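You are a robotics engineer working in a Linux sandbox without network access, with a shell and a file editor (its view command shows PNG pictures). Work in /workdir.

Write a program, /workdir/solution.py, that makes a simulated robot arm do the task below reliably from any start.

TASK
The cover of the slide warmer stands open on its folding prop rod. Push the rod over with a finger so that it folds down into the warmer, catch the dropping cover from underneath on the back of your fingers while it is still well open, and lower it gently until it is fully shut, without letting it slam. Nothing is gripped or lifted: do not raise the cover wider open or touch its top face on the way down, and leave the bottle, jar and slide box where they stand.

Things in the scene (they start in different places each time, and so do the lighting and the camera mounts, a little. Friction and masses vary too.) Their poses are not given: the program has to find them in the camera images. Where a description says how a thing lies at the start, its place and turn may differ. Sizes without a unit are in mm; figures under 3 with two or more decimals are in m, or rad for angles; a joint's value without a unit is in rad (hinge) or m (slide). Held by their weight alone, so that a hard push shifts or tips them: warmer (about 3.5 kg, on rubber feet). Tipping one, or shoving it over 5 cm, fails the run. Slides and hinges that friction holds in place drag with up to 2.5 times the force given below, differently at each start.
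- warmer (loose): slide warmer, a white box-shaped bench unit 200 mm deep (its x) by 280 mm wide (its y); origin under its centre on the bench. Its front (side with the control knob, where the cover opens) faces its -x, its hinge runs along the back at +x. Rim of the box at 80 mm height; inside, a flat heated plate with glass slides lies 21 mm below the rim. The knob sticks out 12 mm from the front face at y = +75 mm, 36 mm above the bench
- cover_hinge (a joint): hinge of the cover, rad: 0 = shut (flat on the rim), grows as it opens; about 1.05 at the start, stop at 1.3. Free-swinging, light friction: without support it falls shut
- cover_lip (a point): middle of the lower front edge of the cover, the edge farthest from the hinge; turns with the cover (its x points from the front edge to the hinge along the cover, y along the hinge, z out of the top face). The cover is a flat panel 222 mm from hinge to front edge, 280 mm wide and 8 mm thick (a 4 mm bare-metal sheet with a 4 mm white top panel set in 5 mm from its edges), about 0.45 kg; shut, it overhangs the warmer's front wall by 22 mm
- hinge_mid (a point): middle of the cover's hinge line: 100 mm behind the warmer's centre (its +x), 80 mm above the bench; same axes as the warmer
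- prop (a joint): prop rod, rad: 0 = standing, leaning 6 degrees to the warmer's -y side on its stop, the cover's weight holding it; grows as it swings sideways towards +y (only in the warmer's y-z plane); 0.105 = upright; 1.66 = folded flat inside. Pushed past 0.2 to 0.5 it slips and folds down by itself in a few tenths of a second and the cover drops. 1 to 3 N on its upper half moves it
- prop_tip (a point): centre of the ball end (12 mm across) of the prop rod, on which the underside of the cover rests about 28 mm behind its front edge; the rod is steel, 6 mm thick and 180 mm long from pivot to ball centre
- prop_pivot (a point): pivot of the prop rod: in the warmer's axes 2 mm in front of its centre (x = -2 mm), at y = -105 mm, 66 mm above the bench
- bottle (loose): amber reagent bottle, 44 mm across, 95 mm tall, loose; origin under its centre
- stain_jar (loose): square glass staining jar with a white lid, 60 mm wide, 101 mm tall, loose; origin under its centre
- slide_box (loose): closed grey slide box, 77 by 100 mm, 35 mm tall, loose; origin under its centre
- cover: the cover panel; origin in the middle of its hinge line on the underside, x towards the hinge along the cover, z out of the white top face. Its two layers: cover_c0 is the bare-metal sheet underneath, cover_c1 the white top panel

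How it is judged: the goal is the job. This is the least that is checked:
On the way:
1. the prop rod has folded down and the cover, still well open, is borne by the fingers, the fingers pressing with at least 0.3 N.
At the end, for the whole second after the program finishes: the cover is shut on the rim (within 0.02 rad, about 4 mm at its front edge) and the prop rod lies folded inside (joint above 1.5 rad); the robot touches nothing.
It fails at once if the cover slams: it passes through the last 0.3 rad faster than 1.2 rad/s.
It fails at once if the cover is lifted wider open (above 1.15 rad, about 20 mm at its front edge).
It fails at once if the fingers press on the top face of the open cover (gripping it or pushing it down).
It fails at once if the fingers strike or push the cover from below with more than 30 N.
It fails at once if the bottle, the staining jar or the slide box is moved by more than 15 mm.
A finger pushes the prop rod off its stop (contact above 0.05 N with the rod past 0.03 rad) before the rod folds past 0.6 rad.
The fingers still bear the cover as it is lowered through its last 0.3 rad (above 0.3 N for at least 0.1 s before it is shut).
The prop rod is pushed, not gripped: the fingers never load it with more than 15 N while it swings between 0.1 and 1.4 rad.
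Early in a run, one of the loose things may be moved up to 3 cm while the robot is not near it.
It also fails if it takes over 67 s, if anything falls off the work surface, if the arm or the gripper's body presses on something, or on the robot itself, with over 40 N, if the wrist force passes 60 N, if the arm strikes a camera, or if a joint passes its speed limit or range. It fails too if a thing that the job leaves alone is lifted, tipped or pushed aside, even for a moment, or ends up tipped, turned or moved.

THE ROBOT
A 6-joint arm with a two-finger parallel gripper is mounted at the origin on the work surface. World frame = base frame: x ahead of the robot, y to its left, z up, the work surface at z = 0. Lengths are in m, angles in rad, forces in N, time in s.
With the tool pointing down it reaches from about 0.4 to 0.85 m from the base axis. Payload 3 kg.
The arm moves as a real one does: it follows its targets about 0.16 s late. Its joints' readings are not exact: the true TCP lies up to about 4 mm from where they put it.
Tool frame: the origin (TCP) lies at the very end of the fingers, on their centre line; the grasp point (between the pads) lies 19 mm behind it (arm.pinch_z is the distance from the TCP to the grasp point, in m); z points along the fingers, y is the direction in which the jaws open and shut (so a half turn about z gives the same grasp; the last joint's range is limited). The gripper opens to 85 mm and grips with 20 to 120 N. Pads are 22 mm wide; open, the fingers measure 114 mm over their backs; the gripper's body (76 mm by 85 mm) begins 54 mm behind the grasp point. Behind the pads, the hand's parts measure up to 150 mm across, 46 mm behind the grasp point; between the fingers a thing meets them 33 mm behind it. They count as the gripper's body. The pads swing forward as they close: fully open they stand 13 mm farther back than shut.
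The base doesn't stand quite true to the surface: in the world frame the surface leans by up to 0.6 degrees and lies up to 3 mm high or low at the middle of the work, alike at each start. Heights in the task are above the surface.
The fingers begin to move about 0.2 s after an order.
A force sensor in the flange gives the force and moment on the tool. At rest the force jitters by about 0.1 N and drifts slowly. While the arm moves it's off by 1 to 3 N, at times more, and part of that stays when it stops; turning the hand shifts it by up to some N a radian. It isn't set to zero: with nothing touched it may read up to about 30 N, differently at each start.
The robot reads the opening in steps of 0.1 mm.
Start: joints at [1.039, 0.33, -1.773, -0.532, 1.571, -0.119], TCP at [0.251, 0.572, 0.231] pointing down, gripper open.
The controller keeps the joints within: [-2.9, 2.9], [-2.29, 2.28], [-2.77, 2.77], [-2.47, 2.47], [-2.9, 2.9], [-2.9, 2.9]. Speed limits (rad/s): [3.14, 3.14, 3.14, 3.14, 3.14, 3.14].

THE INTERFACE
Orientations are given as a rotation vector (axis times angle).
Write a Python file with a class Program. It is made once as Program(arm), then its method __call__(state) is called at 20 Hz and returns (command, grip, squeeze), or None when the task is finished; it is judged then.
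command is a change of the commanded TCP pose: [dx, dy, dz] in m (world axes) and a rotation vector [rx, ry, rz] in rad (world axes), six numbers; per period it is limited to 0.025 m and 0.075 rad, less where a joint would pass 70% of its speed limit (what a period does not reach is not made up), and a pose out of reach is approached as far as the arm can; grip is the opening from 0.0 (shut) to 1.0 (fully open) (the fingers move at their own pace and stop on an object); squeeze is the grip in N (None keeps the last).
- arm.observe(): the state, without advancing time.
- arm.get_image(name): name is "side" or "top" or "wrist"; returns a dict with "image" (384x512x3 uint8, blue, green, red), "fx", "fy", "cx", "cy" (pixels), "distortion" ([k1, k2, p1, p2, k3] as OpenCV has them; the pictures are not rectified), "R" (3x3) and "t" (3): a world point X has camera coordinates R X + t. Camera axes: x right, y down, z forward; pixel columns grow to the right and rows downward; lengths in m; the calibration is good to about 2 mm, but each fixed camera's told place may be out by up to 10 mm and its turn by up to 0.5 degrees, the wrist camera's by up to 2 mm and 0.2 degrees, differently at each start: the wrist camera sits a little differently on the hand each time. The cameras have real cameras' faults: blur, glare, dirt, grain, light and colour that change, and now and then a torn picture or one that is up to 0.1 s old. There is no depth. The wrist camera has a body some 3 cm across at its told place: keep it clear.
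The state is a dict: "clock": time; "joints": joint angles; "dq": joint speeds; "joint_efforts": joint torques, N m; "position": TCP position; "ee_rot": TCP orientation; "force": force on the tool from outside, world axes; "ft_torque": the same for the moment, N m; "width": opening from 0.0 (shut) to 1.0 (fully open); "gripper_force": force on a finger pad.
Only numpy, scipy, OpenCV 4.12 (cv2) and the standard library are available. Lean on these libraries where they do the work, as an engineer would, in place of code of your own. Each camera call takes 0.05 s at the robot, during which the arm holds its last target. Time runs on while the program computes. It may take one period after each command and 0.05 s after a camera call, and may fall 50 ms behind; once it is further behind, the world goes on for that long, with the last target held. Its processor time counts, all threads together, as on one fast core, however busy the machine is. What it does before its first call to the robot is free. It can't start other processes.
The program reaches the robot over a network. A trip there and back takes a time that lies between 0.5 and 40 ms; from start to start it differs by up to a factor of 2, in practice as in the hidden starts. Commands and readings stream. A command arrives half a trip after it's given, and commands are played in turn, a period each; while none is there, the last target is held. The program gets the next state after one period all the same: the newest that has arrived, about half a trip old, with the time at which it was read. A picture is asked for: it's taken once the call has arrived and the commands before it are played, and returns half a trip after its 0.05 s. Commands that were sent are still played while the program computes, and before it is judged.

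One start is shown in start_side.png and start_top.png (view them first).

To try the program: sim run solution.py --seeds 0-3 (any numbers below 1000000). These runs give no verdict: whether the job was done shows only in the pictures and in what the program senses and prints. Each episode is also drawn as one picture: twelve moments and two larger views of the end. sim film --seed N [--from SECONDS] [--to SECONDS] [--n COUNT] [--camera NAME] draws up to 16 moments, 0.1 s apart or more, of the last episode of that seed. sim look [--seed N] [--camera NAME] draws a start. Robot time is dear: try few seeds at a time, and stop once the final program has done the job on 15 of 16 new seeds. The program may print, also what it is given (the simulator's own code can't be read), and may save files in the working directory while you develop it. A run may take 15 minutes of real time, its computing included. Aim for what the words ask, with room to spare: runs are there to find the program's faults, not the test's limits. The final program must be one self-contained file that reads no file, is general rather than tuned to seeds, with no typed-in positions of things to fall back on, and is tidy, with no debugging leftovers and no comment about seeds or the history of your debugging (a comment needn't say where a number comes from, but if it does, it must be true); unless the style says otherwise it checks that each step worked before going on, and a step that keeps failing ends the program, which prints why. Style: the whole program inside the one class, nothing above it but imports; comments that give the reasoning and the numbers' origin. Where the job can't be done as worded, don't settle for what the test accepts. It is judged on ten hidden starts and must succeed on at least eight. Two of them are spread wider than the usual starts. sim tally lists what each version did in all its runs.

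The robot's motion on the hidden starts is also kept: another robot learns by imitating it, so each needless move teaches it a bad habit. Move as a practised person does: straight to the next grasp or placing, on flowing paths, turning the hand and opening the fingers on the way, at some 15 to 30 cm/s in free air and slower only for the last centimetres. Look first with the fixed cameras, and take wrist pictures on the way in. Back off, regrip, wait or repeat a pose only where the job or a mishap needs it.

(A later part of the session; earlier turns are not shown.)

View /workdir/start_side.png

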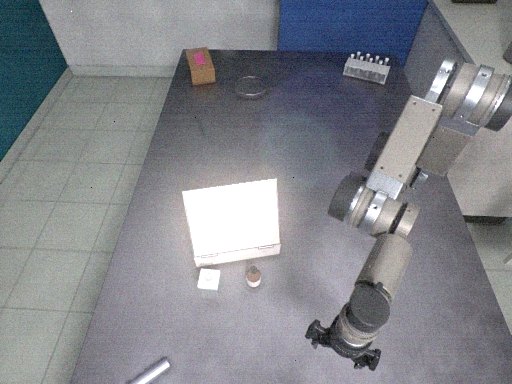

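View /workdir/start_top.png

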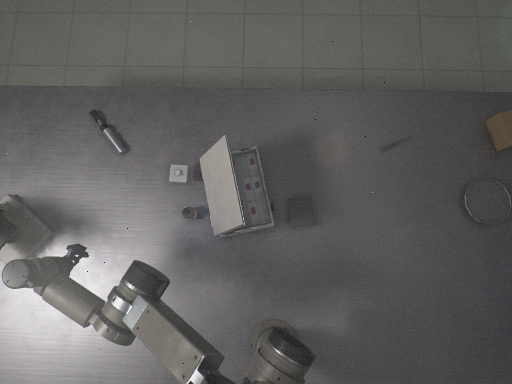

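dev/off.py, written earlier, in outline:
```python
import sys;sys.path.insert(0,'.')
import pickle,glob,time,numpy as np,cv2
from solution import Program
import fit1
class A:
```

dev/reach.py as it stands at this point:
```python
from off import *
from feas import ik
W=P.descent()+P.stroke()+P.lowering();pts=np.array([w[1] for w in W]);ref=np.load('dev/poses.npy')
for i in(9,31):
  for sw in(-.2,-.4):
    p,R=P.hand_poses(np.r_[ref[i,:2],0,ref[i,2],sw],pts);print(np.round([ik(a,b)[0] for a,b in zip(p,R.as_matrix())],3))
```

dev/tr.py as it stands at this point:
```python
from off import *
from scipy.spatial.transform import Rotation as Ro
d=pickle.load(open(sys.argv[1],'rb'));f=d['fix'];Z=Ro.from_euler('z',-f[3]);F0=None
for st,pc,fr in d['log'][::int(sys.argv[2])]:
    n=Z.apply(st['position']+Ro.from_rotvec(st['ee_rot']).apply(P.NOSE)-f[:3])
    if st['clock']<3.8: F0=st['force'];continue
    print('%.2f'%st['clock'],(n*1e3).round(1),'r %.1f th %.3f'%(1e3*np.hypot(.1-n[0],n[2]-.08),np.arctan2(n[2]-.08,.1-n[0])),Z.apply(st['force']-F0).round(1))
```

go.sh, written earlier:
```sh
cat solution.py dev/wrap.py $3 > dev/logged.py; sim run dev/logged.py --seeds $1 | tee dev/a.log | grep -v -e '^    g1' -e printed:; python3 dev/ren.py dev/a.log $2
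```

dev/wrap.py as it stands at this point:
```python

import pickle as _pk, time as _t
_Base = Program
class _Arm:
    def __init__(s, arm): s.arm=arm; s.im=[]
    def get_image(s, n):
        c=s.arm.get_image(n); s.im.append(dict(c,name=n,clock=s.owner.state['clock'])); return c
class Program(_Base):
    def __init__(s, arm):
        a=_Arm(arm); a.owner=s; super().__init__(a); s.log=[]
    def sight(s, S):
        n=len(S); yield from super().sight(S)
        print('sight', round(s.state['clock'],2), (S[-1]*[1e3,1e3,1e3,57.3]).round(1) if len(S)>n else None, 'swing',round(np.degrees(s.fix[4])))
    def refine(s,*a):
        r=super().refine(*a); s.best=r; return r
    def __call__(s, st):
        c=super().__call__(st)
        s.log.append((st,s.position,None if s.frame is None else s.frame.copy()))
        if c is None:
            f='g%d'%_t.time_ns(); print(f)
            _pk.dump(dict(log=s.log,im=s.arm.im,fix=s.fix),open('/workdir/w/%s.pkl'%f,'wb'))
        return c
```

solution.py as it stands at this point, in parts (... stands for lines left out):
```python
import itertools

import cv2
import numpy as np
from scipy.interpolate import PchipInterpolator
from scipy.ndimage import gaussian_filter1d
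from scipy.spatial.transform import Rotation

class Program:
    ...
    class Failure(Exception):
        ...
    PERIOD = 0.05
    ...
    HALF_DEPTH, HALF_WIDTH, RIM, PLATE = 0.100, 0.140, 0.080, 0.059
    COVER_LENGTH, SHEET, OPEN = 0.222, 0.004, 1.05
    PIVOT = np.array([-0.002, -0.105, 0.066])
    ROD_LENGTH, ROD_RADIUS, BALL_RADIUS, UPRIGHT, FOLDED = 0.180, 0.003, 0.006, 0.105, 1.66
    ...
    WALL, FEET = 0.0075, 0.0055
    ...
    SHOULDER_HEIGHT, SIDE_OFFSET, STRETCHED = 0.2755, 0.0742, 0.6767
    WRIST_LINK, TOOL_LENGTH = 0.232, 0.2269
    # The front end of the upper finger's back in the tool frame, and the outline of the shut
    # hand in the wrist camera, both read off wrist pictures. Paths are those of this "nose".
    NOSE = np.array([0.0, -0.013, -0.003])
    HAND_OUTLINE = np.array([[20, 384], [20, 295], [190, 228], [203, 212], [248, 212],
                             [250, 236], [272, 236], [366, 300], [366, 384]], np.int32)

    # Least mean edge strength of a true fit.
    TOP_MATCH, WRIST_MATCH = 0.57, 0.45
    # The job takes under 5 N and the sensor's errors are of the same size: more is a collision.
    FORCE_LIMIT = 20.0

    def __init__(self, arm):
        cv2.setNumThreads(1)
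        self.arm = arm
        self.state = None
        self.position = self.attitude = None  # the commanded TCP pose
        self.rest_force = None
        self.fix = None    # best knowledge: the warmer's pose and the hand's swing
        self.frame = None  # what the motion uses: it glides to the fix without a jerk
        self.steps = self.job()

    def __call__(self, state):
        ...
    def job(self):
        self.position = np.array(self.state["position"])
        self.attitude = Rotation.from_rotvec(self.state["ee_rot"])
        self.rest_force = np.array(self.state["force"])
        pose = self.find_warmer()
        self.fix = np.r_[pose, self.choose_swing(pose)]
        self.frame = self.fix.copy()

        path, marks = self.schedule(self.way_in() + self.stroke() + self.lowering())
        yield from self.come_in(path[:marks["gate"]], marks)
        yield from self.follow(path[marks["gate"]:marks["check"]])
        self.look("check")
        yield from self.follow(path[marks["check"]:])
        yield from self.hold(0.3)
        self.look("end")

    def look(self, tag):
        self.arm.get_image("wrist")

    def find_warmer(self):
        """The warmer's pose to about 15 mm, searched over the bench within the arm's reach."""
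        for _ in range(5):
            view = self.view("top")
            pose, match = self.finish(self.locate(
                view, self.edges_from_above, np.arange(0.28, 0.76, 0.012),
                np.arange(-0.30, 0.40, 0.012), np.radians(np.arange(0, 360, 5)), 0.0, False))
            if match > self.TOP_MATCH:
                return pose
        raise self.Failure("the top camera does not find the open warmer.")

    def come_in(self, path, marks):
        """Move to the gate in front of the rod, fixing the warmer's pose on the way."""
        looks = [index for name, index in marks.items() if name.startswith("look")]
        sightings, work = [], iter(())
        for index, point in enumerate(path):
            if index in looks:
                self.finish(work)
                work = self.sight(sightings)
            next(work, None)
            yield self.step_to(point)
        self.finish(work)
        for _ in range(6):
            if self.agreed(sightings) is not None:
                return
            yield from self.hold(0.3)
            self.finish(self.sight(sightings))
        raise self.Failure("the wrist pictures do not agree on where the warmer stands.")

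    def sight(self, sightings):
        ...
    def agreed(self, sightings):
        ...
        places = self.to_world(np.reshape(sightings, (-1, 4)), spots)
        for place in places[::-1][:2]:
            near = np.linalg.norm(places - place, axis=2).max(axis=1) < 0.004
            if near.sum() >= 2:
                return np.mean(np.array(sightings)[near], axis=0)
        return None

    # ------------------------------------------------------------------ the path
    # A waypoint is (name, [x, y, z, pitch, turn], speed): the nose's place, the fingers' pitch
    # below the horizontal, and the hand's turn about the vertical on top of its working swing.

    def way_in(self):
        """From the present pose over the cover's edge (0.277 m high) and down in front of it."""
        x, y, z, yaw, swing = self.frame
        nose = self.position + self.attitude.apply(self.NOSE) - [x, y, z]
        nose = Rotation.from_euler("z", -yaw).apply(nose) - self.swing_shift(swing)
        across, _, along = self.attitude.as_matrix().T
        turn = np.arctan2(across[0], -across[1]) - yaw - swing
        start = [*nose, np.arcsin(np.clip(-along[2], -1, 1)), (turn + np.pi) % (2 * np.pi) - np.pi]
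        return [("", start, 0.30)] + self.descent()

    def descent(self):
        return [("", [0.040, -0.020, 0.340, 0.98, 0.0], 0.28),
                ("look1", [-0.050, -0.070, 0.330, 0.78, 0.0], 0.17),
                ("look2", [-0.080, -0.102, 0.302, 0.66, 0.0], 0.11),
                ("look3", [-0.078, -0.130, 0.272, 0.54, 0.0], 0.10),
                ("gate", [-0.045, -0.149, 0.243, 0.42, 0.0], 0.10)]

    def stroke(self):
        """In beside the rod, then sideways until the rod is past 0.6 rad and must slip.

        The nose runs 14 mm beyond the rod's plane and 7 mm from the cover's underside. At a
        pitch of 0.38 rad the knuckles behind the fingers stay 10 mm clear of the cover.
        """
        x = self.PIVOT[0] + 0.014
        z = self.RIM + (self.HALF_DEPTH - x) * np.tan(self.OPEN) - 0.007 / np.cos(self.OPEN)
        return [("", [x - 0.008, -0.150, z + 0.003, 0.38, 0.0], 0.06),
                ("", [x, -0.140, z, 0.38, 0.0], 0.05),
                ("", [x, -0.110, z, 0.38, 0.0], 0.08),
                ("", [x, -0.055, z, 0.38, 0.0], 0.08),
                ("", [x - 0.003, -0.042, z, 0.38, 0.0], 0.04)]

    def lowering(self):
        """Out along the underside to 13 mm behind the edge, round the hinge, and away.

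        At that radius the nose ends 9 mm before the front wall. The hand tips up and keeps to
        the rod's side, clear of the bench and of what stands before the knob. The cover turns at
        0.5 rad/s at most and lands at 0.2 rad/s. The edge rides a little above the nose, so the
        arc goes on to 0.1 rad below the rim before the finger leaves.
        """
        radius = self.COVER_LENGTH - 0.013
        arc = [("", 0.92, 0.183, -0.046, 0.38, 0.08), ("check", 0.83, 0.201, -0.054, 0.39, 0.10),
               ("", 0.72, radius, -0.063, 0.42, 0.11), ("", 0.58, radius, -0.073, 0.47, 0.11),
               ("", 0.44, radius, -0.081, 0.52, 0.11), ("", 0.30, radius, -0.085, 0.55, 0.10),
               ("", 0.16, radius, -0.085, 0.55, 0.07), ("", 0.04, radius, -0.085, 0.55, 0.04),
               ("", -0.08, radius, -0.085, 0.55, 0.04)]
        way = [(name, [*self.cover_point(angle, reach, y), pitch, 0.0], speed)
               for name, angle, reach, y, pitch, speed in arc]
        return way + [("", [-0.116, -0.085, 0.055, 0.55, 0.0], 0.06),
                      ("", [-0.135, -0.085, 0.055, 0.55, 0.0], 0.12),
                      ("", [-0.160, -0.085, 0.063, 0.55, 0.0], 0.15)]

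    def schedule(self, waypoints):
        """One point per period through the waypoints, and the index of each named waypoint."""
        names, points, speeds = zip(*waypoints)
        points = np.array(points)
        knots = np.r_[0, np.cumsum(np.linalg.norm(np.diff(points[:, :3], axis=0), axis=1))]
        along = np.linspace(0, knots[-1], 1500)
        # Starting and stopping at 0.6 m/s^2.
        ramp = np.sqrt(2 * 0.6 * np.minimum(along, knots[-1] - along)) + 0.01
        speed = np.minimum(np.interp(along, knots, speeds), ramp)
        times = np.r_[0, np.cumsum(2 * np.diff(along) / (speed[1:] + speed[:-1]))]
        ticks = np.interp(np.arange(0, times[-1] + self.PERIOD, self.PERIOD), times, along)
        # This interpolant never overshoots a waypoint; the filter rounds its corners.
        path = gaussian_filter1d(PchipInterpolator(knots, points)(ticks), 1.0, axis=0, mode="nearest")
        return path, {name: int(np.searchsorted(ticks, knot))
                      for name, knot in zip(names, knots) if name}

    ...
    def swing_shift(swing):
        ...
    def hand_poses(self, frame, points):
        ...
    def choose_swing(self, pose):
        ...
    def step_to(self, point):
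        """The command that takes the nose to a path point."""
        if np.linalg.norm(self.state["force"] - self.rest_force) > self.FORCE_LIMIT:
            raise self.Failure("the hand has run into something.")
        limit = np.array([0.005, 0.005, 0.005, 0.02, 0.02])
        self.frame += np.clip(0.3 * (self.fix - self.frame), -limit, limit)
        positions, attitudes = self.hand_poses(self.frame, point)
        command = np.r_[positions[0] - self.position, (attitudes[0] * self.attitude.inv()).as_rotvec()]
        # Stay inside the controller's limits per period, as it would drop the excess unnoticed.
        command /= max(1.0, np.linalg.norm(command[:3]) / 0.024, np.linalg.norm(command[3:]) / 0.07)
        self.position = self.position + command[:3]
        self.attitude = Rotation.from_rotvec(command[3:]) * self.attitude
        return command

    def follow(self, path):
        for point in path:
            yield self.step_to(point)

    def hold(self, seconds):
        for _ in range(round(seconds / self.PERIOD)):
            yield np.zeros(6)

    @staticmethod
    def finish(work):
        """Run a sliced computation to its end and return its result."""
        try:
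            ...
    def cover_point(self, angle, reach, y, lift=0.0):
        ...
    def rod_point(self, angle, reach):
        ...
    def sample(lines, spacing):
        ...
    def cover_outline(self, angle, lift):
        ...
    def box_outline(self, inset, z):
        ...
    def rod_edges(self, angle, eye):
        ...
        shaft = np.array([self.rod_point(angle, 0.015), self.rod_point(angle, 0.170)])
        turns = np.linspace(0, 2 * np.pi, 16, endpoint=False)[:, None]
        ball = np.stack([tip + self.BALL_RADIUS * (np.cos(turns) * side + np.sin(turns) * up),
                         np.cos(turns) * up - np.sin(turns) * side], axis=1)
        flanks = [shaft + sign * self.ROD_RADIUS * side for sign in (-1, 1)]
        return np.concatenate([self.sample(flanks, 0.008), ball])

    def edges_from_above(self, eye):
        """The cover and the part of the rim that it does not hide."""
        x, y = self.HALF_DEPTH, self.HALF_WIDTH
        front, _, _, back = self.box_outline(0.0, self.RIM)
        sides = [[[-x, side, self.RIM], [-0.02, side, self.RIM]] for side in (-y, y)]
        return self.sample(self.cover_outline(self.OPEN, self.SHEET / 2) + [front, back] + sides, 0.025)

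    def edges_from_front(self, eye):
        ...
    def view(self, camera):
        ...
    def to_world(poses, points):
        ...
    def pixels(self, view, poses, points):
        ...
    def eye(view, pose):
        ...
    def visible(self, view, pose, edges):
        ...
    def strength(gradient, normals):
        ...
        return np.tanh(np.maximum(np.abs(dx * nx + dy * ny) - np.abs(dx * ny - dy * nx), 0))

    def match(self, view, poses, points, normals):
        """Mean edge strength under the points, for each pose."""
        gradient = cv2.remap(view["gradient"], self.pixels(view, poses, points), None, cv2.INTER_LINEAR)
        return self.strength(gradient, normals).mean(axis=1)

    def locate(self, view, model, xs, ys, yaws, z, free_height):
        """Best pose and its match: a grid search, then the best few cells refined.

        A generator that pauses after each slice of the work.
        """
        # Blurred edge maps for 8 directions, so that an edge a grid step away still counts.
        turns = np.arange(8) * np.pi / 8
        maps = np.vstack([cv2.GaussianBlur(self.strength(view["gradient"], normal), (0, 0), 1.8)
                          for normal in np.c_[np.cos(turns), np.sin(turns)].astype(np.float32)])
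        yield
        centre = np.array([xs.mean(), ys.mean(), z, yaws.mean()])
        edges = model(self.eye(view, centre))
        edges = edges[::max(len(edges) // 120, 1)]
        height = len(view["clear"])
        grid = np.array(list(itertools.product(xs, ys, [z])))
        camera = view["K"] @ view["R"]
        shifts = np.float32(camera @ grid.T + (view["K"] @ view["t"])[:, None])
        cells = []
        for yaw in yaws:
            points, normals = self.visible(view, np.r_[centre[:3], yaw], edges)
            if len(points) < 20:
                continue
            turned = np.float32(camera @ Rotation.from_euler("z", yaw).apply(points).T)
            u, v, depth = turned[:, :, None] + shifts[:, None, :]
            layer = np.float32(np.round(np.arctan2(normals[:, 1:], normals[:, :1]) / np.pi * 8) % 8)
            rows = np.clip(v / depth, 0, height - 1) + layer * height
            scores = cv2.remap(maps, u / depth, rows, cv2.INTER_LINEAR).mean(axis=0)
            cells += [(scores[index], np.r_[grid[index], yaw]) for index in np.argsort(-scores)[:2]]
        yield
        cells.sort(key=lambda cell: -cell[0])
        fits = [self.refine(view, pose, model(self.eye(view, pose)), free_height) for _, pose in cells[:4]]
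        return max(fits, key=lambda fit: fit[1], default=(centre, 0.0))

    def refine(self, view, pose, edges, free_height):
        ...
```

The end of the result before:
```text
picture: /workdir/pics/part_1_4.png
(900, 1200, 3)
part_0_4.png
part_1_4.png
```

```bash
cd /workdir; cat > dev/prof.py <<'E'
_L=Program
class Program(_L):
    def lowering(s):
        w=super().lowering()[:2]
        return w+[("",[*s.cover_point(a,.200,-.07),.38,0],.08) for a in(.7,.55,.4,.25)]
    def look(s,tag): pass
    def job(s):
        yield from super().job()
        for r in np.arange(.200,.2221,.002):
            p=np.array([*s.cover_point(.25,r,-.07),.38,0])
            for i in range(9): yield s.step_to(p)
            s.arm.get_image('wrist'); print(round(r,3),(s.state['force']-s.rest_force).round(1))
E
sh dev/go.sh 4 p dev/prof.py; cat > dev/prof2.py <<'E'
from off import *
from scipy.spatial.transform import Rotation as Ro
d=pickle.load(open('w/p004.pkl','rb'));f=d['fix'];T=[]
for c in d['im'][4:]:
    a.c=c;v=P.view('wrist');th=np.arange(0,.5,.002);s=[]
    for t in th:
        e=P.sample(P.cover_outline(t,0)[:2]+P.cover_outline(t,.004)[:2],.004);s.append(P.match(v,f[:4],*P.visible(v,f[:4],e))[0])
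    t=th[np.argmax(s)];st=min(d['log'],key=lambda l:abs(l[0]['clock']-c['clock']))[0]
    lip=P.to_world(f[None,:4],P.cover_point(t,.222,-.07)[None])[0,0]
    print(round(t,3),round(max(s),2),(Ro.from_rotvec(st['ee_rot']).inv().apply(lip-st['position'])*1e3).round(1))
    im=cv2.resize(cv2.convertScaleAbs(c['image'],alpha=2),None,fx=4,fy=4,interpolation=cv2.INTER_CUBIC)
    for u in P.pixels(v,f[:4],P.sample(P.cover_outline(t,0)[:2],.008)[:,0])[0]: cv2.circle(im,tuple(((u+.5)*4).astype(int)),1,(0,255,0),-1)
    T.append(im[540:1000,680:1140])
cv2.imwrite('m.png',np.vstack([np.hstack(T[i:i+4]) for i in(0,4,8)]))
E
python3 dev/prof2.py
```

View /workdir/m.png

```text
seed 4: ran (16.42 s, 0.07 s of it while the program computed)
  peaks (forces smoothed over 0.04 s; joint_speed as a share of its limit): {'wrist_N': 3.21, 'joint_speed': 0.24}
    sight 2.85 [483.3  68.3  -1.1  93.1] swing 0
    sight 3.27 [481.9  69.   -0.5  93.1] swing 0
    sight 3.73 [ 4.821e+02  6.930e+01 -2.000e-01  9.290e+01] swing 0
    0.2 [ 1.6 -0.7  0. ]
    0.202 [ 1.1  0.1 -1.3]
    0.204 [-0.1  1.8 -1.2]
    0.206 [ 0.1  2.1 -1.6]
    0.208 [-0.   2.3 -1.1]
    0.21 [ 0.8  2.1 -1.1]
    0.212 [ 0.8  2.3 -1.1]
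    0.214 [ 0.5  1.9 -1.2]
    0.216 [ 0.4  1.4 -1. ]
    0.218 [ 0.8  1.3 -1. ]
    0.22 [ 0.7  1.5 -0.9]
    0.222 [ 0.6  1.4 -1.5]
seed 4 drawn, picture: /workdir/pics/film_42_4.png
1 run
0.25 0.66 [ -0.4  -9.4 -24.5]
0.244 0.68 [  1.   -9.5 -23.8]
0.248 0.66 [ -0.1  -9.7 -20.9]
0.246 0.64 [ -0.2  -9.5 -18.7]
0.246 0.65 [ -0.2  -9.8 -16.7]
0.244 0.65 [ -0.2  -9.6 -14.7]
0.252 0.66 [ -0.2 -11.6 -12.9]
0.25 0.64 [ -0.2 -11.4 -10.9]
0.25 0.63 [ -0.2 -11.7  -8.8]
0.246 0.59 [ -0.2 -11.1  -6.8]
0.24 0.56 [ -0.2 -10.   -4.6]
0.048 0.54 [-0.2 31.1  7.2]
```

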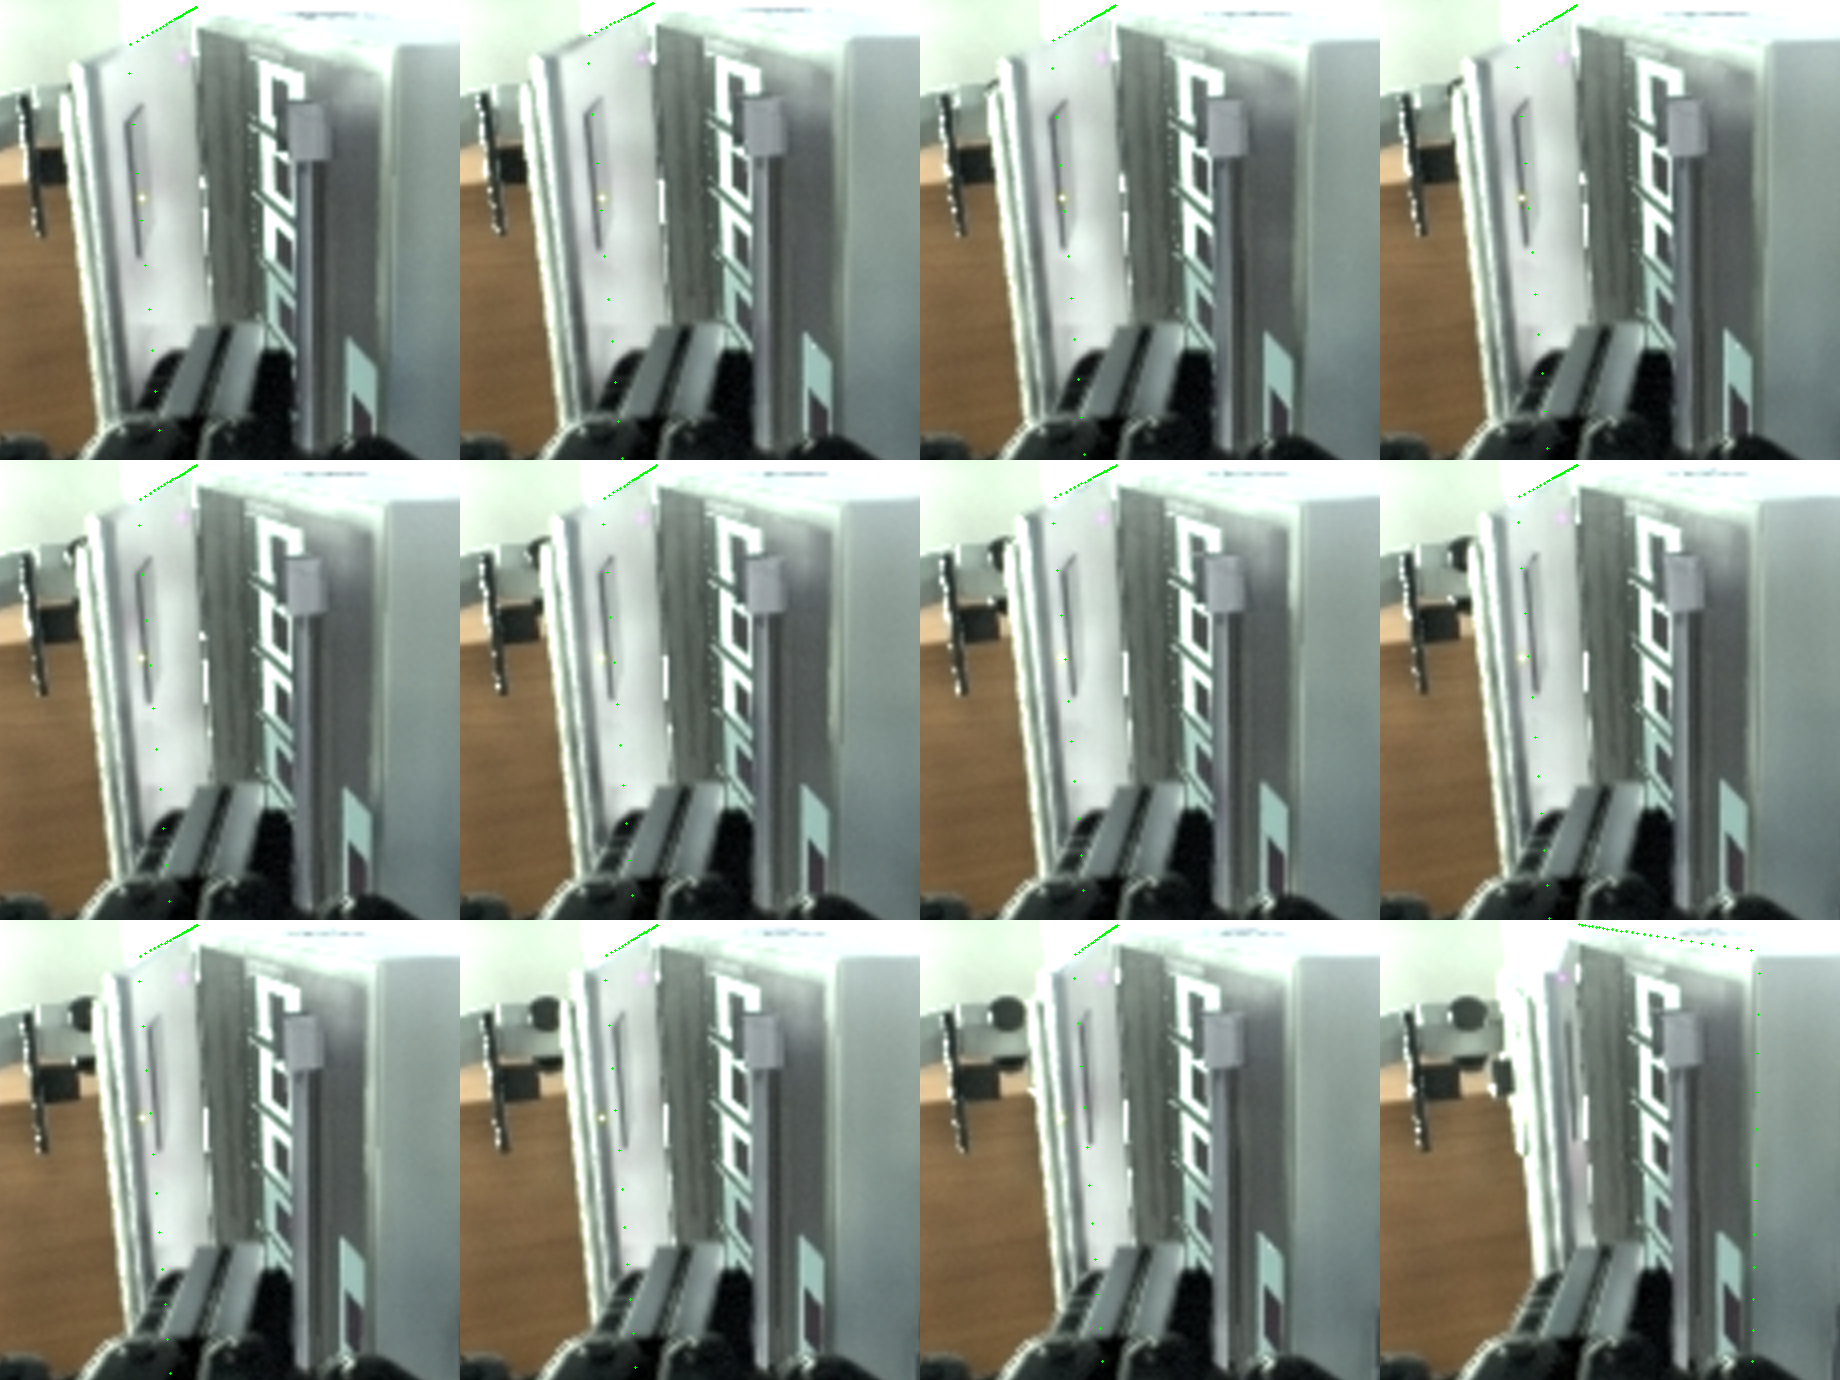

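```bash
cd /workdir; python3 - <<'E'
s=open('dev/prof2.py').read()
s=s.replace("P.cover_outline(t,0)[:2]+P.cover_outline(t,.004)[:2]","[[P.cover_point(t,r,y,h) for y in(-.135,0)] for r,h in((.222,0),(.222,.004),(.217,.008))]").replace("np.arange(0,.5,.002)","np.arange(0.2,.45,.001)")
s=s.replace("P.sample(P.cover_outline(t,0)[:2],.008)","e0(t)").replace("for c in d","e0=lambda t:P.sample([[P.cover_point(t,r,y,h) for y in(-.14,0)] for r,h in((.222,0),(.222,.004),(.217,.008))],.006)\nfor c in d").replace("alpha=2","alpha=1.2")
open('dev/prof2.py','w').write(s)
E
python3 dev/prof2.py
```

View /workdir/m.png

```text
0.249 0.71 [ -0.4  -9.2 -24.4]
0.262 0.72 [  1.  -13.5 -24.3]
0.245 0.72 [ -0.1  -9.1 -20.8]
0.264 0.71 [ -0.2 -13.5 -19.2]
0.263 0.69 [ -0.2 -13.5 -17.2]
0.261 0.72 [ -0.2 -13.3 -15.2]
0.26 0.72 [ -0.2 -13.4 -13.1]
0.259 0.73 [ -0.2 -13.4 -11.1]
0.257 0.7 [ -0.2 -13.2  -9. ]
0.252 0.73 [ -0.2 -12.4  -7. ]
0.247 0.71 [ -0.2 -11.5  -4.9]
0.232 0.77 [-0.2 -8.5 -2.5]
```

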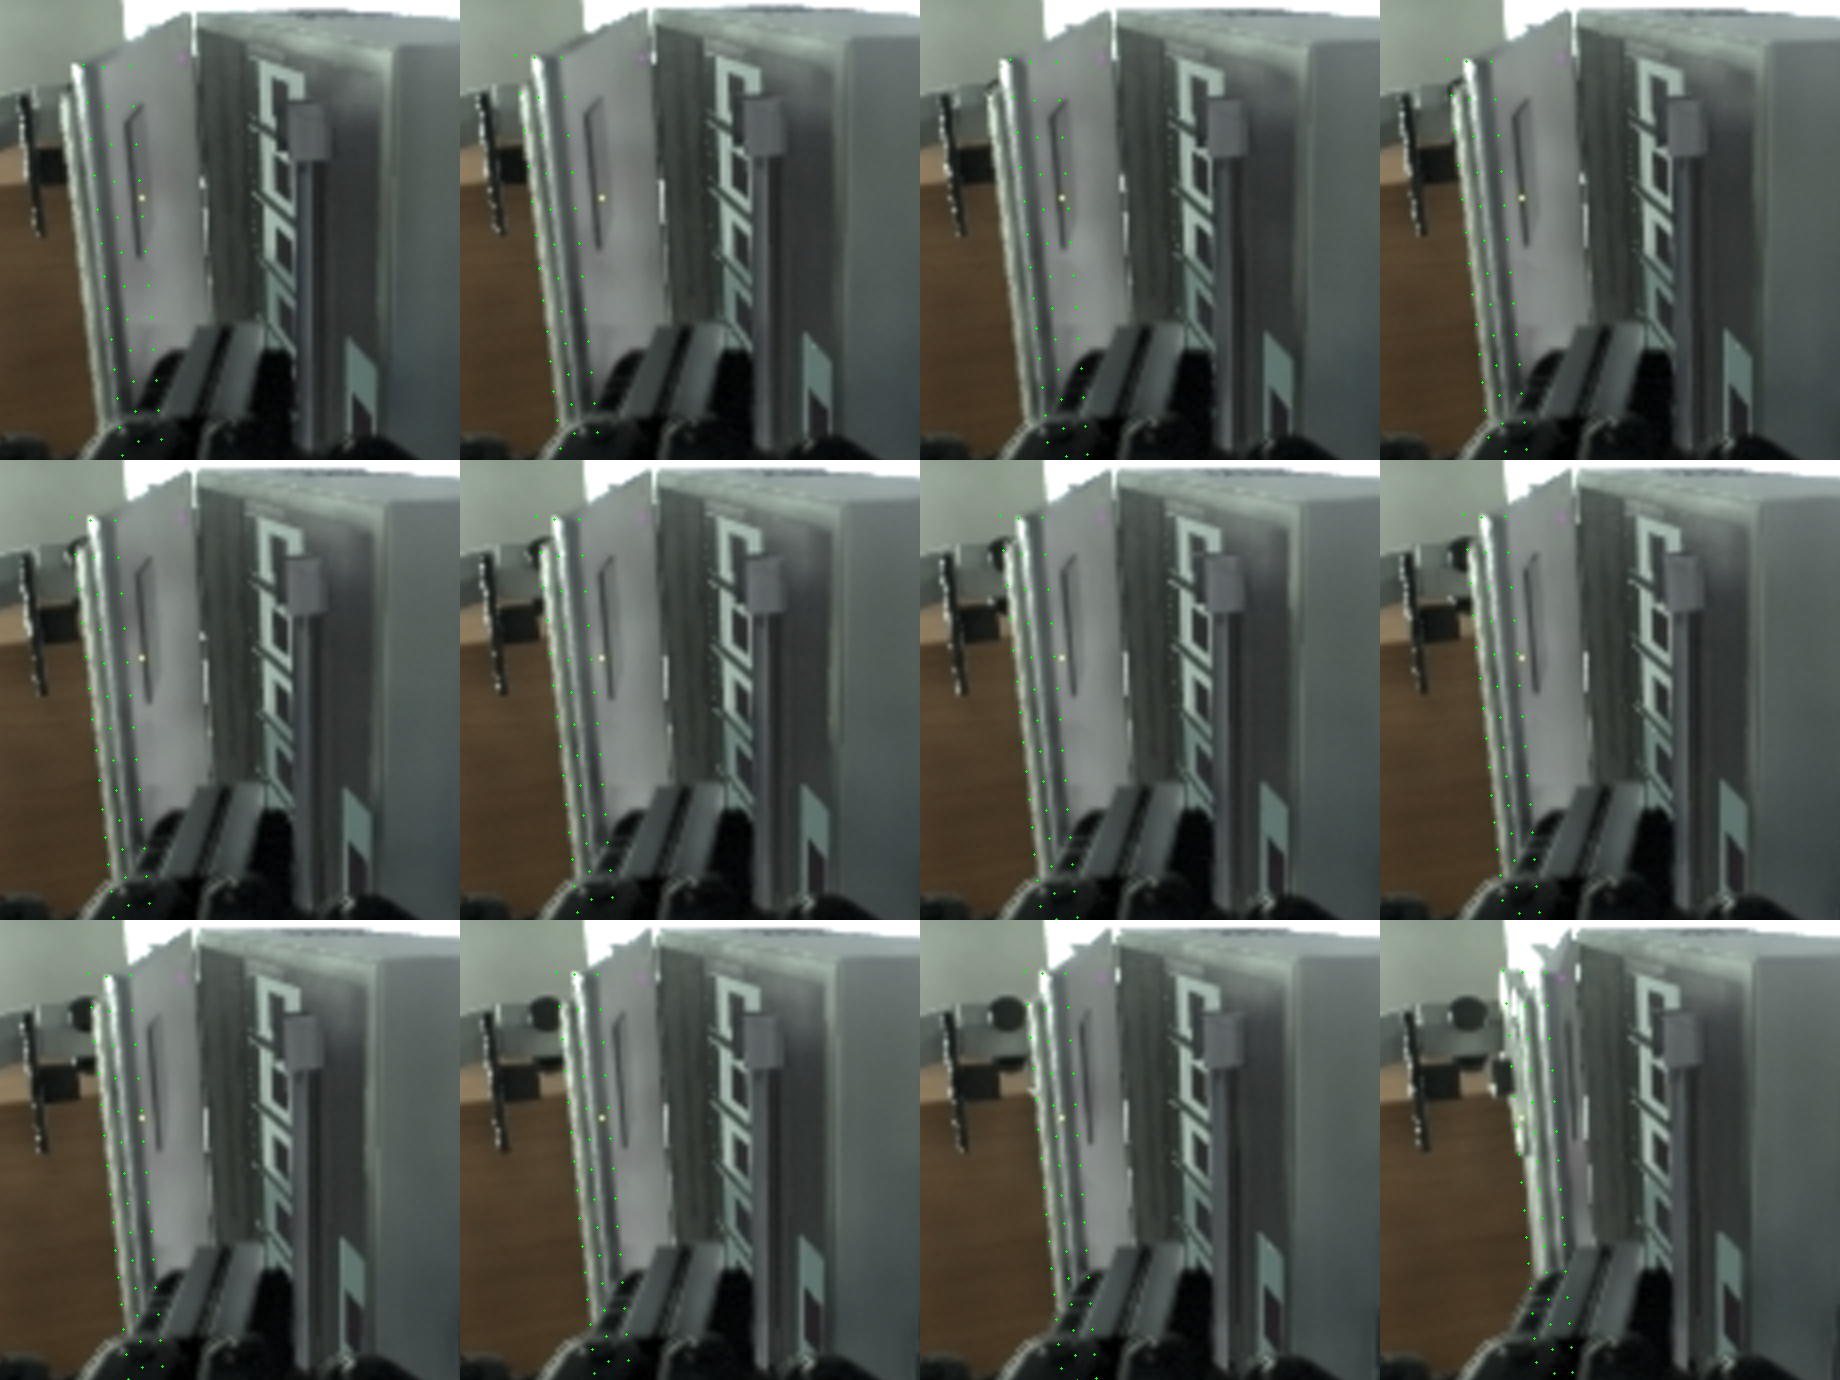

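```bash
cd /workdir; python3 - <<'E'
s=open('solution.py').read()
def between(a,b,new):
    global s
    i=s.index(a);j=s.index(b,i);s=s[:i]+new+s[j:]
between("        path, marks = self.schedule(self.way_in()","    def find_warmer",'''        way = self.descent()
        for _ in range(3):
            path, marks = self.schedule([self.here()] + way + self.stroke() + self.lowering())
            yield from self.come_in(path[:marks["gate"]], marks)
            yield from self.follow(path[marks["gate"]:marks["check"]])
            if (yield from self.cover_caught()):
                break
            print("The cover still stands on its rod: looking again.")
            way = self.descent()[2:]
        else:
            raise self.Failure("the rod did not fold in three strokes.")
        yield from self.follow(path[marks["check"]:])
        yield from self.confirm_shut()

''')
s=s.replace('''        self.finish(work)
        for _ in range(6):
''','''        self.finish(work)
        yield from self.stay_on_track(path[-1])
        for _ in range(6):
''')
s=s.replace('''    # ------------------------------------------------------------------ the path
''','''    def cover_caught(self):
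        """Whether the cover has come down with the finger (True) or stands on its rod (False).

        The finger is 0.2 rad below the propped cover by now, and still under its edge.
        """
        for _ in range(5):
            view, pose = self.view("wrist"), self.fix[:4]
            x, _, z = self.nose(self.state["position"], Rotation.from_rotvec(self.state["ee_rot"]))
            finger = np.arctan2(z - self.RIM, self.HALF_DEPTH - x)
            _, on_finger = self.cover_angle(view, finger - 0.06, finger + 0.04)
            _, on_rod = self.cover_angle(view, self.OPEN - 0.03, self.OPEN + 0.03)
            standing, folded = (self.presence(view, self.rod_edges(angle, self.eye(view, pose)))
                                for angle in (0.0, self.FOLDED))
            if on_finger > self.LIP_MATCH and on_finger + folded > on_rod + standing:
                return True
            if on_rod > self.LIP_MATCH and standing > folded and on_rod > on_finger:
                return False
            yield from self.hold(0.3)
        raise self.Failure("the cover is seen neither on the finger nor on its rod.")

    def confirm_shut(self):
        """The cover can only lie on the rim with the rod folded, so this confirms both."""
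        for _ in range(4):
            angle, match = self.cover_angle(self.view("wrist"), -0.03, 0.3)
            if match > self.LIP_MATCH and angle < 0.03:
                print("The cover is shut.")
                return
            yield from self.hold(0.3)
        raise self.Failure(f"the cover is not seen shut (best fit {angle:.2f} rad).")

    # ------------------------------------------------------------------ the path
''')
between("    def way_in","    def stroke",'''    def nose(self, position, attitude):
        """The nose's place in the warmer's axes, for a TCP pose."""
        offset = position + attitude.apply(self.NOSE) - self.frame[:3]
        return Rotation.from_euler("z", -self.frame[3]).apply(offset)

    def here(self):
        """The commanded pose as a waypoint."""
        yaw, swing = self.frame[3:]
        across, _, along = self.attitude.as_matrix().T
        turn = (np.arctan2(across[0], -across[1]) - yaw - swing + np.pi) % (2 * np.pi) - np.pi
        place = self.nose(self.position, self.attitude) - self.swing_shift(swing)
        return "", [*place, np.arcsin(np.clip(-along[2], -1, 1)), turn], 0.30

    @staticmethod
    def descent():
        """Over the cover's edge (x = -0.01, z = 0.277) and down in front of it, tipping the hand.

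        The room is enough for a warmer 50 mm from where the top camera put it. From the three
        places to look, the wrist camera sees the whole warmer past the hand.
        """
        return [("", [0.040, -0.020, 0.340, 1.00, 0.0], 0.28),
                ("look1", [-0.050, -0.070, 0.330, 0.83, 0.0], 0.17),
                ("look2", [-0.080, -0.102, 0.302, 0.73, 0.0], 0.12),
                ("look3", [-0.078, -0.130, 0.272, 0.63, 0.0], 0.11),
                ("gate", [-0.045, -0.149, 0.245, 0.51, 0.0], 0.10)]

''')
s=s.replace('z + 0.003, 0.38, 0.0], 0.06)','z + 0.003, 0.39, 0.0], 0.05)')
between("    def lowering","    def schedule",'''    def lowering(self):
        """Out along the underside, round the hinge with the cover's edge, and away.

        The finger keeps drawing out a little to the very end: were the edge made to climb its
        sloping back, friction would wedge it. The nose ends in the middle of the overhang. The
        hand tips up and keeps to the rod's side, clear of the bench and of what stands before
        the knob. The cover turns at about 0.5 rad/s and lands at 0.2 rad/s. Its edge rides a
        little above the nose, so the arc goes on to 0.08 rad below the rim.
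        """
        # name, angle about the hinge, distance from it, y, pitch, speed
        arc = [("", 0.92, 0.180, -0.046, 0.38, 0.08), ("check", 0.83, 0.194, -0.054, 0.38, 0.10),
               ("", 0.72, 0.200, -0.063, 0.40, 0.11), ("", 0.58, 0.202, -0.072, 0.43, 0.11),
               ("", 0.44, 0.204, -0.079, 0.46, 0.11), ("", 0.30, 0.206, -0.083, 0.48, 0.10),
               ("", 0.16, 0.208, -0.085, 0.49, 0.07), ("", 0.04, 0.210, -0.085, 0.50, 0.04),
               ("", -0.08, 0.212, -0.085, 0.50, 0.04)]
        way = [(name, [*self.cover_point(angle, reach, y), pitch, 0.0], speed)
               for name, angle, reach, y, pitch, speed in arc]
        return way + [("", [-0.119, -0.085, 0.056, 0.51, 0.0], 0.07),
                      ("", [-0.150, -0.085, 0.058, 0.58, 0.0], 0.15)]

''')
s=s.replace('''        if np.linalg.norm(self.state["force"] - self.rest_force) > self.FORCE_LIMIT:
            raise self.Failure("the hand has run into something.")
''','''        # The sensor's zero wanders as the hand turns, so it is tracked over about a second.
        push = self.state["force"] - self.rest_force
        self.rest_force += 0.05 * push
        if np.linalg.norm(push) > self.FORCE_LIMIT:
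            raise self.Failure("the hand has run into something.")
''').replace("FORCE_LIMIT = 20.0","FORCE_LIMIT = 15.0")
s=s.replace('''* self.attitude
        return command
''','''* self.attitude
        self.trail.append(self.position)
        return command

    def stay_on_track(self, point):
        """Commands are increments: if the controller dropped any, start afresh from the reading."""
        if np.linalg.norm(np.array(self.trail) - self.state["position"], axis=1).min() < 0.008:
            return
        yield from self.hold(0.6)
        self.position = np.array(self.state["position"])
        self.attitude = Rotation.from_rotvec(self.state["ee_rot"])
        yield from self.follow(self.schedule([self.here(), ("", point, 0.1)])[0])
        yield from self.hold(0.6)
        if np.linalg.norm(self.position - self.state["position"]) > 0.004:
            raise self.Failure("the arm does not get to its place in front of the rod.")
''')
s=s.replace("import itertools\n","import collections\nimport itertools\n").replace("        self.rest_force = None\n","        self.trail = collections.deque(maxlen=12)  # recent targets: the arm runs behind them\n        self.rest_force = None\n")
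s=s.replace("TOP_MATCH, WRIST_MATCH = 0.57, 0.45","TOP_MATCH, WRIST_MATCH, LIP_MATCH = 0.57, 0.45, 0.3")
s=s.replace('''    def locate(self''','''    def presence(self, view, edges):
        """How well edges show where the fix puts them, give or take 2 mm."""
        pose = self.fix[:4]
        points, normals = self.visible(view, pose, edges)
        if len(points) < 10:
            return 0.0
        nudges = np.array(list(itertools.product(*[(-0.002, -0.001, 0, 0.001, 0.002)] * 2, [0], [0])))
        return self.match(view, pose + nudges, points, normals).max()

    def cover_angle(self, view, low, high):
        """The angle in a range at which the cover's edges show best, and their match."""
        fits = []
        for angle in np.arange(low, high, 0.004):
            points, normals = self.visible(view, self.fix[:4], self.lip_edges(angle))
            if len(points) >= 10:
                fits.append((angle, self.match(view, self.fix[:4], points, normals)[0]))
        return max(fits, key=lambda fit: fit[1], default=(high, 0.0))

    def locate(self''')
s=s.replace('''    def edges_from_above''','''    def lip_edges(self, angle):
        """The layers of the cover's front edge on the rod's side, and the corner's side edge."""
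        y = -self.HALF_WIDTH
        layers = [(self.COVER_LENGTH, 0.0), (self.COVER_LENGTH, self.SHEET),
                  (self.COVER_LENGTH - 0.005, 2 * self.SHEET)]
        lines = [[self.cover_point(angle, reach, end, lift) for end in (y, y + 0.08)]
                 for reach, lift in layers]
        side = [self.cover_point(angle, self.COVER_LENGTH - back, y) for back in (0.0, 0.06)]
        return self.sample(lines + [side], 0.004)

    def edges_from_above''')
open('solution.py','w').write(s)
w=open('dev/wrap.py').read()
w=w.replace("    def refine(s,*a):\n        r=super().refine(*a); s.best=r; return r\n","""    def cover_angle(s,v,lo,hi):
        r=super().cover_angle(v,lo,hi); print('cover %.2f..%.2f -> %.3f m %.2f'%(lo,hi,*r)); return r
    def presence(s,*a):
        r=super().presence(*a); print('rod %.2f'%r); return r
    def locate(s,*a):
        r=yield from super().locate(*a); s.m=r[1]
        if not a[-1]: print('top',(r[0]*[1e3,1e3,1e3,57.3]).round(1),round(r[1],2))
        return r
    def hold(s,t):
        print('HOLD',s.state['clock']); yield from super().hold(t)
""").replace("else None, 'swing'","else None, round(s.m,2), 'swing'").replace("_Base =","np.set_printoptions(suppress=True)\n_Base =")
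open('dev/wrap.py','w').write(w)
E
python3 dev/reach.py; sh dev/go.sh 4,7,31 c; python3 dev/tr.py w/c031.pkl 2
```

```text
[0.501 0.609 0.652 0.672 0.673 0.658 0.648 0.633 0.606 0.603 0.621 0.642 0.654 0.659 0.661 0.661 0.661 0.658 0.656 0.66  0.668]
[0.472 0.572 0.61  0.626 0.621 0.603 0.594 0.581 0.56  0.558 0.577 0.598 0.609 0.614 0.616 0.617 0.617 0.614 0.613 0.616 0.626]
[0.54  0.65  0.694 0.716 0.72  0.707 0.697 0.68  0.65  0.646 0.664 0.685 0.696 0.702 0.704 0.705 0.706 0.703 0.701 0.705 0.712]
[0.507 0.608 0.648 0.665 0.662 0.644 0.634 0.62  0.596 0.593 0.611 0.633 0.644 0.65  0.653 0.654 0.655 0.653 0.652 0.656 0.666]
seed 4: ran (11.92 s, 0.07 s of it while the program computed)
  peaks (forces smoothed over 0.04 s; joint_speed as a share of its limit): {'wrist_N': 1.98, 'joint_speed': 0.24}
    top [473.2  75.2   0.   90.9] 0.76
    sight 2.84 [483.   68.5  -2.4  93.2] 0.57 swing 0
    sight 3.26 [482.4  68.8  -0.5  93.1] 0.65 swing 0
    sight 3.67 [481.6  69.   -0.9  93.2] 0.67 swing 0
    cover 0.84..0.94 -> 0.895 m 0.70
    cover 1.02..1.08 -> 1.068 m 0.09
    rod 0.12
    rod 0.62
    cover -0.03..0.30 -> 0.030 m 0.71
    HOLD 10.1833
    cover -0.03..0.30 -> 0.014 m 0.67
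    The cover is shut.
seed 7: ran (12.11 s, 0.11 s of it while the program computed)
  peaks (forces smoothed over 0.04 s; joint_speed as a share of its limit): {'wrist_N': 2.1, 'joint_speed': 0.2}
    top [594.6  -4.5   0.   63.7] 0.8
    sight 3.38 [596.1  -1.2  -4.2  63.9] 0.54 swing 0
    sight 3.8 [591.   -7.5  -0.   64.7] 0.53 swing 0
    sight 4.27 [591.5  -6.3  -0.7  64.4] 0.62 swing 0
    cover 0.84..0.94 -> 0.895 m 0.74
    cover 1.02..1.08 -> 1.048 m 0.13
    rod 0.12
    rod 0.68
    cover -0.03..0.30 -> 0.026 m 0.76
    The cover is shut.
seed 31: ran (11.72 s, 0.07 s of it while the program computed)
  peaks (forces smoothed over 0.04 s; joint_speed as a share of its limit): {'wrist_N': 3.43, 'joint_speed': 0.36}
    top [584.8  67.5   0.  131.3] 0.72
    sight 2.99 [584.7  64.2   0.9 129.9] 0.49 swing -24
    sight 3.46 [585.7  60.2   0.2 131.5] 0.61 swing -24
    sight 3.88 [585.3  60.2  -0.7 131.5] 0.63 swing -24
    cover 0.84..0.94 -> 0.879 m 0.67
    cover 1.02..1.08 -> 1.024 m 0.14
    rod 0.23
    rod 0.72
    cover -0.03..0.30 -> -0.002 m 0.51
    The cover is shut.
seed 4 drawn, picture: /workdir/pics/film_45_4.png
seed 7 drawn, picture: /workdir/pics/film_45_7.png
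seed 31 drawn, picture: /workdir/pics/film_45_31.png
3 run
3.83 [ -87.1 -126.1  282.7] r 275.8 th 0.825 [-1.1  0.2 -0.1]
3.92 [ -86.5 -130.5  277.8] r 271.8 th 0.815 [0.  0.5 0.6]
4.03 [ -82.8 -136.6  271.3] r 264.6 th 0.808 [-0.9  0.1  0.8]
4.12 [ -75.5 -143.1  263.4] r 253.8 th 0.807 [-0.  -0.5  0.3]
4.22 [ -67.5 -149.6  258.9] r 245.0 th 0.818 [-0.6 -0.1  0.5]
4.33 [ -58.3 -153.6  253.2] r 234.6 th 0.830 [-0.4 -0.   0.3]
4.42 [ -48.8 -155.   244.1] r 221.5 th 0.834 [-0.7  0.2  0.3]
4.53 [ -39.8 -155.3  235.9] r 209.4 th 0.840 [-0.2 -0.3 -1. ]
4.62 [ -31.7 -155.6  232.9] r 201.8 th 0.860 [ 0.2 -0.4  0.1]
4.72 [ -24.  -155.8  230.9] r 195.3 th 0.883 [ 0.3 -0.8 -0.7]
4.83 [ -17.2 -155.9  228.8] r 189.4 th 0.904 [-0.  -0.  -0.6]
4.92 [ -11.  -155.9  226.7] r 184.0 th 0.923 [ 0.6 -0.7  0.1]
5.03 [  -5.5 -155.5  224.7] r 179.1 th 0.941 [ 0.2 -0.4 -0.9]
5.12 [  -0.3 -154.4  222.8] r 174.5 th 0.958 [-0.1 -0.3 -0.1]
5.22 [   3.1 -152.9  221.5] r 171.5 th 0.970 [-0.7  0.4 -0.2]
5.33 [   6.7 -150.   220.6] r 168.7 th 0.985 [-0.5 -0.4 -0.2]
5.42 [  10.1 -147.   220.3] r 166.6 th 1.001 [-0.1 -0.1 -0.2]
5.53 [  11.8 -143.3  220.6] r 166.0 th 1.010 [-0.1 -1.  -0.2]
5.62 [  10.6 -137.1  220.6] r 166.7 th 1.004 [ 0.6 -0.5  0.5]
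5.72 [   9.3 -129.5  220.4] r 167.1 th 0.997 [-0.7 -0.7  0.2]
5.83 [   8.4 -121.4  220.2] r 167.5 th 0.992 [-0.5 -1.   0.1]
5.92 [   7.9 -113.2  220.1] r 167.6 th 0.989 [ 0.9 -0.1 -0.7]
6.03 [   7.7 -105.   220.1] r 167.8 th 0.988 [-0.3  0.1 -0.6]
6.12 [  7.6 -96.9 220. ] r 167.8 th 0.987 [ 0.2 -0.5 -0.7]
6.22 [  7.5 -88.9 220. ] r 167.8 th 0.987 [-0.3 -0.8 -0.1]
6.33 [  7.3 -80.9 220. ] r 167.9 th 0.986 [-0.4 -0.2  0.1]
6.42 [  7.1 -73.1 220.1] r 168.1 th 0.985 [-0.8 -1.6 -1.2]
6.53 [  6.8 -65.2 220.1] r 168.2 th 0.984 [ 0.2 -0.7 -0.8]
6.62 [  5.5 -57.9 220.2] r 169.1 th 0.978 [0.2 0.4 0.2]
6.72 [  4.4 -52.1 220.2] r 169.7 th 0.972 [ 0.2 -0.2 -0.5]
6.83 [  3.9 -48.6 219.8] r 169.6 th 0.969 [-1.  -0.3 -0.7]
6.92 [  0.9 -48.2 223.1] r 174.0 th 0.965 [ 0.4  0.3 -0.2]
7.03 [ -5.2 -49.6 224.9] r 179.0 th 0.943 [ 1.1  0.3 -0.8]
7.12 [-12.4 -51.5 225.9] r 184.1 th 0.914 [ 0.2 -0.1 -1.4]
7.29 [-25.3 -55.8 226.3] r 192.6 th 0.862 [-0.8  0.3 -0.3]
7.39 [-30.8 -57.9 226.1] r 196.1 th 0.840 [ 1.   0.6 -0.1]
7.49 [-38.  -60.9 224.7] r 199.9 th 0.809 [ 1.1 -0.2 -0.5]
7.59 [-46.  -64.4 220.7] r 202.8 th 0.767 [-0.9 -0.1 -0.6]
7.69 [-52.4 -67.2 214.6] r 203.3 th 0.724 [-0.2  0.9 -0.2]
7.79 [-60.2 -71.2 206.7] r 204.3 th 0.669 [-0.4  0.3 -1. ]
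7.89 [-67.8 -75.  197.9] r 205.1 th 0.613 [-0.7 -0.3 -0.5]
7.99 [-74.6 -78.3 188.9] r 205.8 th 0.558 [-0.1  0.3  0.6]
8.09 [-80.9 -81.3 179.8] r 206.6 th 0.504 [-0.1  1.1 -0.3]
8.19 [-86.7 -83.9 170.6] r 207.5 th 0.452 [-0.2  1.3 -0.2]
8.29 [-91.9 -85.9 161.2] r 208.4 th 0.400 [0.6 0.9 0.2]
8.39 [-96.5 -87.5 151.8] r 209.2 th 0.350 [-0.2  1.1 -1. ]
8.49 [-100.5  -88.7  142.5] r 210.0 th 0.302 [ 0.7  1.1 -0.1]
8.59 [-103.8  -89.6  133.6] r 210.7 th 0.257 [-0.3  0.8 -0.2]
8.69 [-106.4  -90.4  125.4] r 211.4 th 0.217 [ 0.5  1.  -1. ]
8.79 [-108.6  -90.8  117.9] r 212.0 th 0.180 [ 0.3  0.2 -1.1]
8.89 [-110.8  -91.3  111.8] r 213.2 th 0.150 [ 0.7  0.4 -0.4]
8.99 [-113.3  -92.1  107.2] r 215.0 th 0.127 [ 0.4  0.1 -0.8]
9.09 [-114.5  -92.2  101.9] r 215.6 th 0.102 [-0.2  0.3 -0.8]
9.19 [-114.7  -91.8   96.1] r 215.3 th 0.075 [-1.1 -2.2 -1.2]
9.29 [-114.9  -91.6   91.2] r 215.2 th 0.052 [-2.4 -2.3 -0.8]
9.39 [-115.   -91.4   86.6] r 215.1 th 0.031 [-2.4 -1.6 -0.7]
9.49 [-115.1  -91.2   82.1] r 215.1 th 0.010 [-2.8 -1.8 -0.4]
9.59 [-115.1  -91.2   77.8] r 215.1 th -0.010 [-2.3 -2.2 -1.1]
9.69 [-114.9  -90.9   73.3] r 215.1 th -0.031 [ 0.8 -0.1 -0.6]
9.79 [-115.1  -91.    69.4] r 215.4 th -0.049 [-0.1 -0.  -0.4]
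9.89 [-115.2  -91.1   65.5] r 215.7 th -0.067 [-0.4 -0.6 -0.4]
9.99 [-115.   -90.    59.6] r 216.0 th -0.094 [ 0.6 -0.2 -0.8]
10.09 [-119.2  -89.8   56.3] r 220.5 th -0.108 [ 1.  -0.2 -0. ]
10.19 [-126.7  -90.6   55.9] r 228.0 th -0.106 [ 1.  0. -0.]
10.29 [-135.6  -90.8   56.2] r 236.8 th -0.101 [ 0.7 -0.2  0.7]
```

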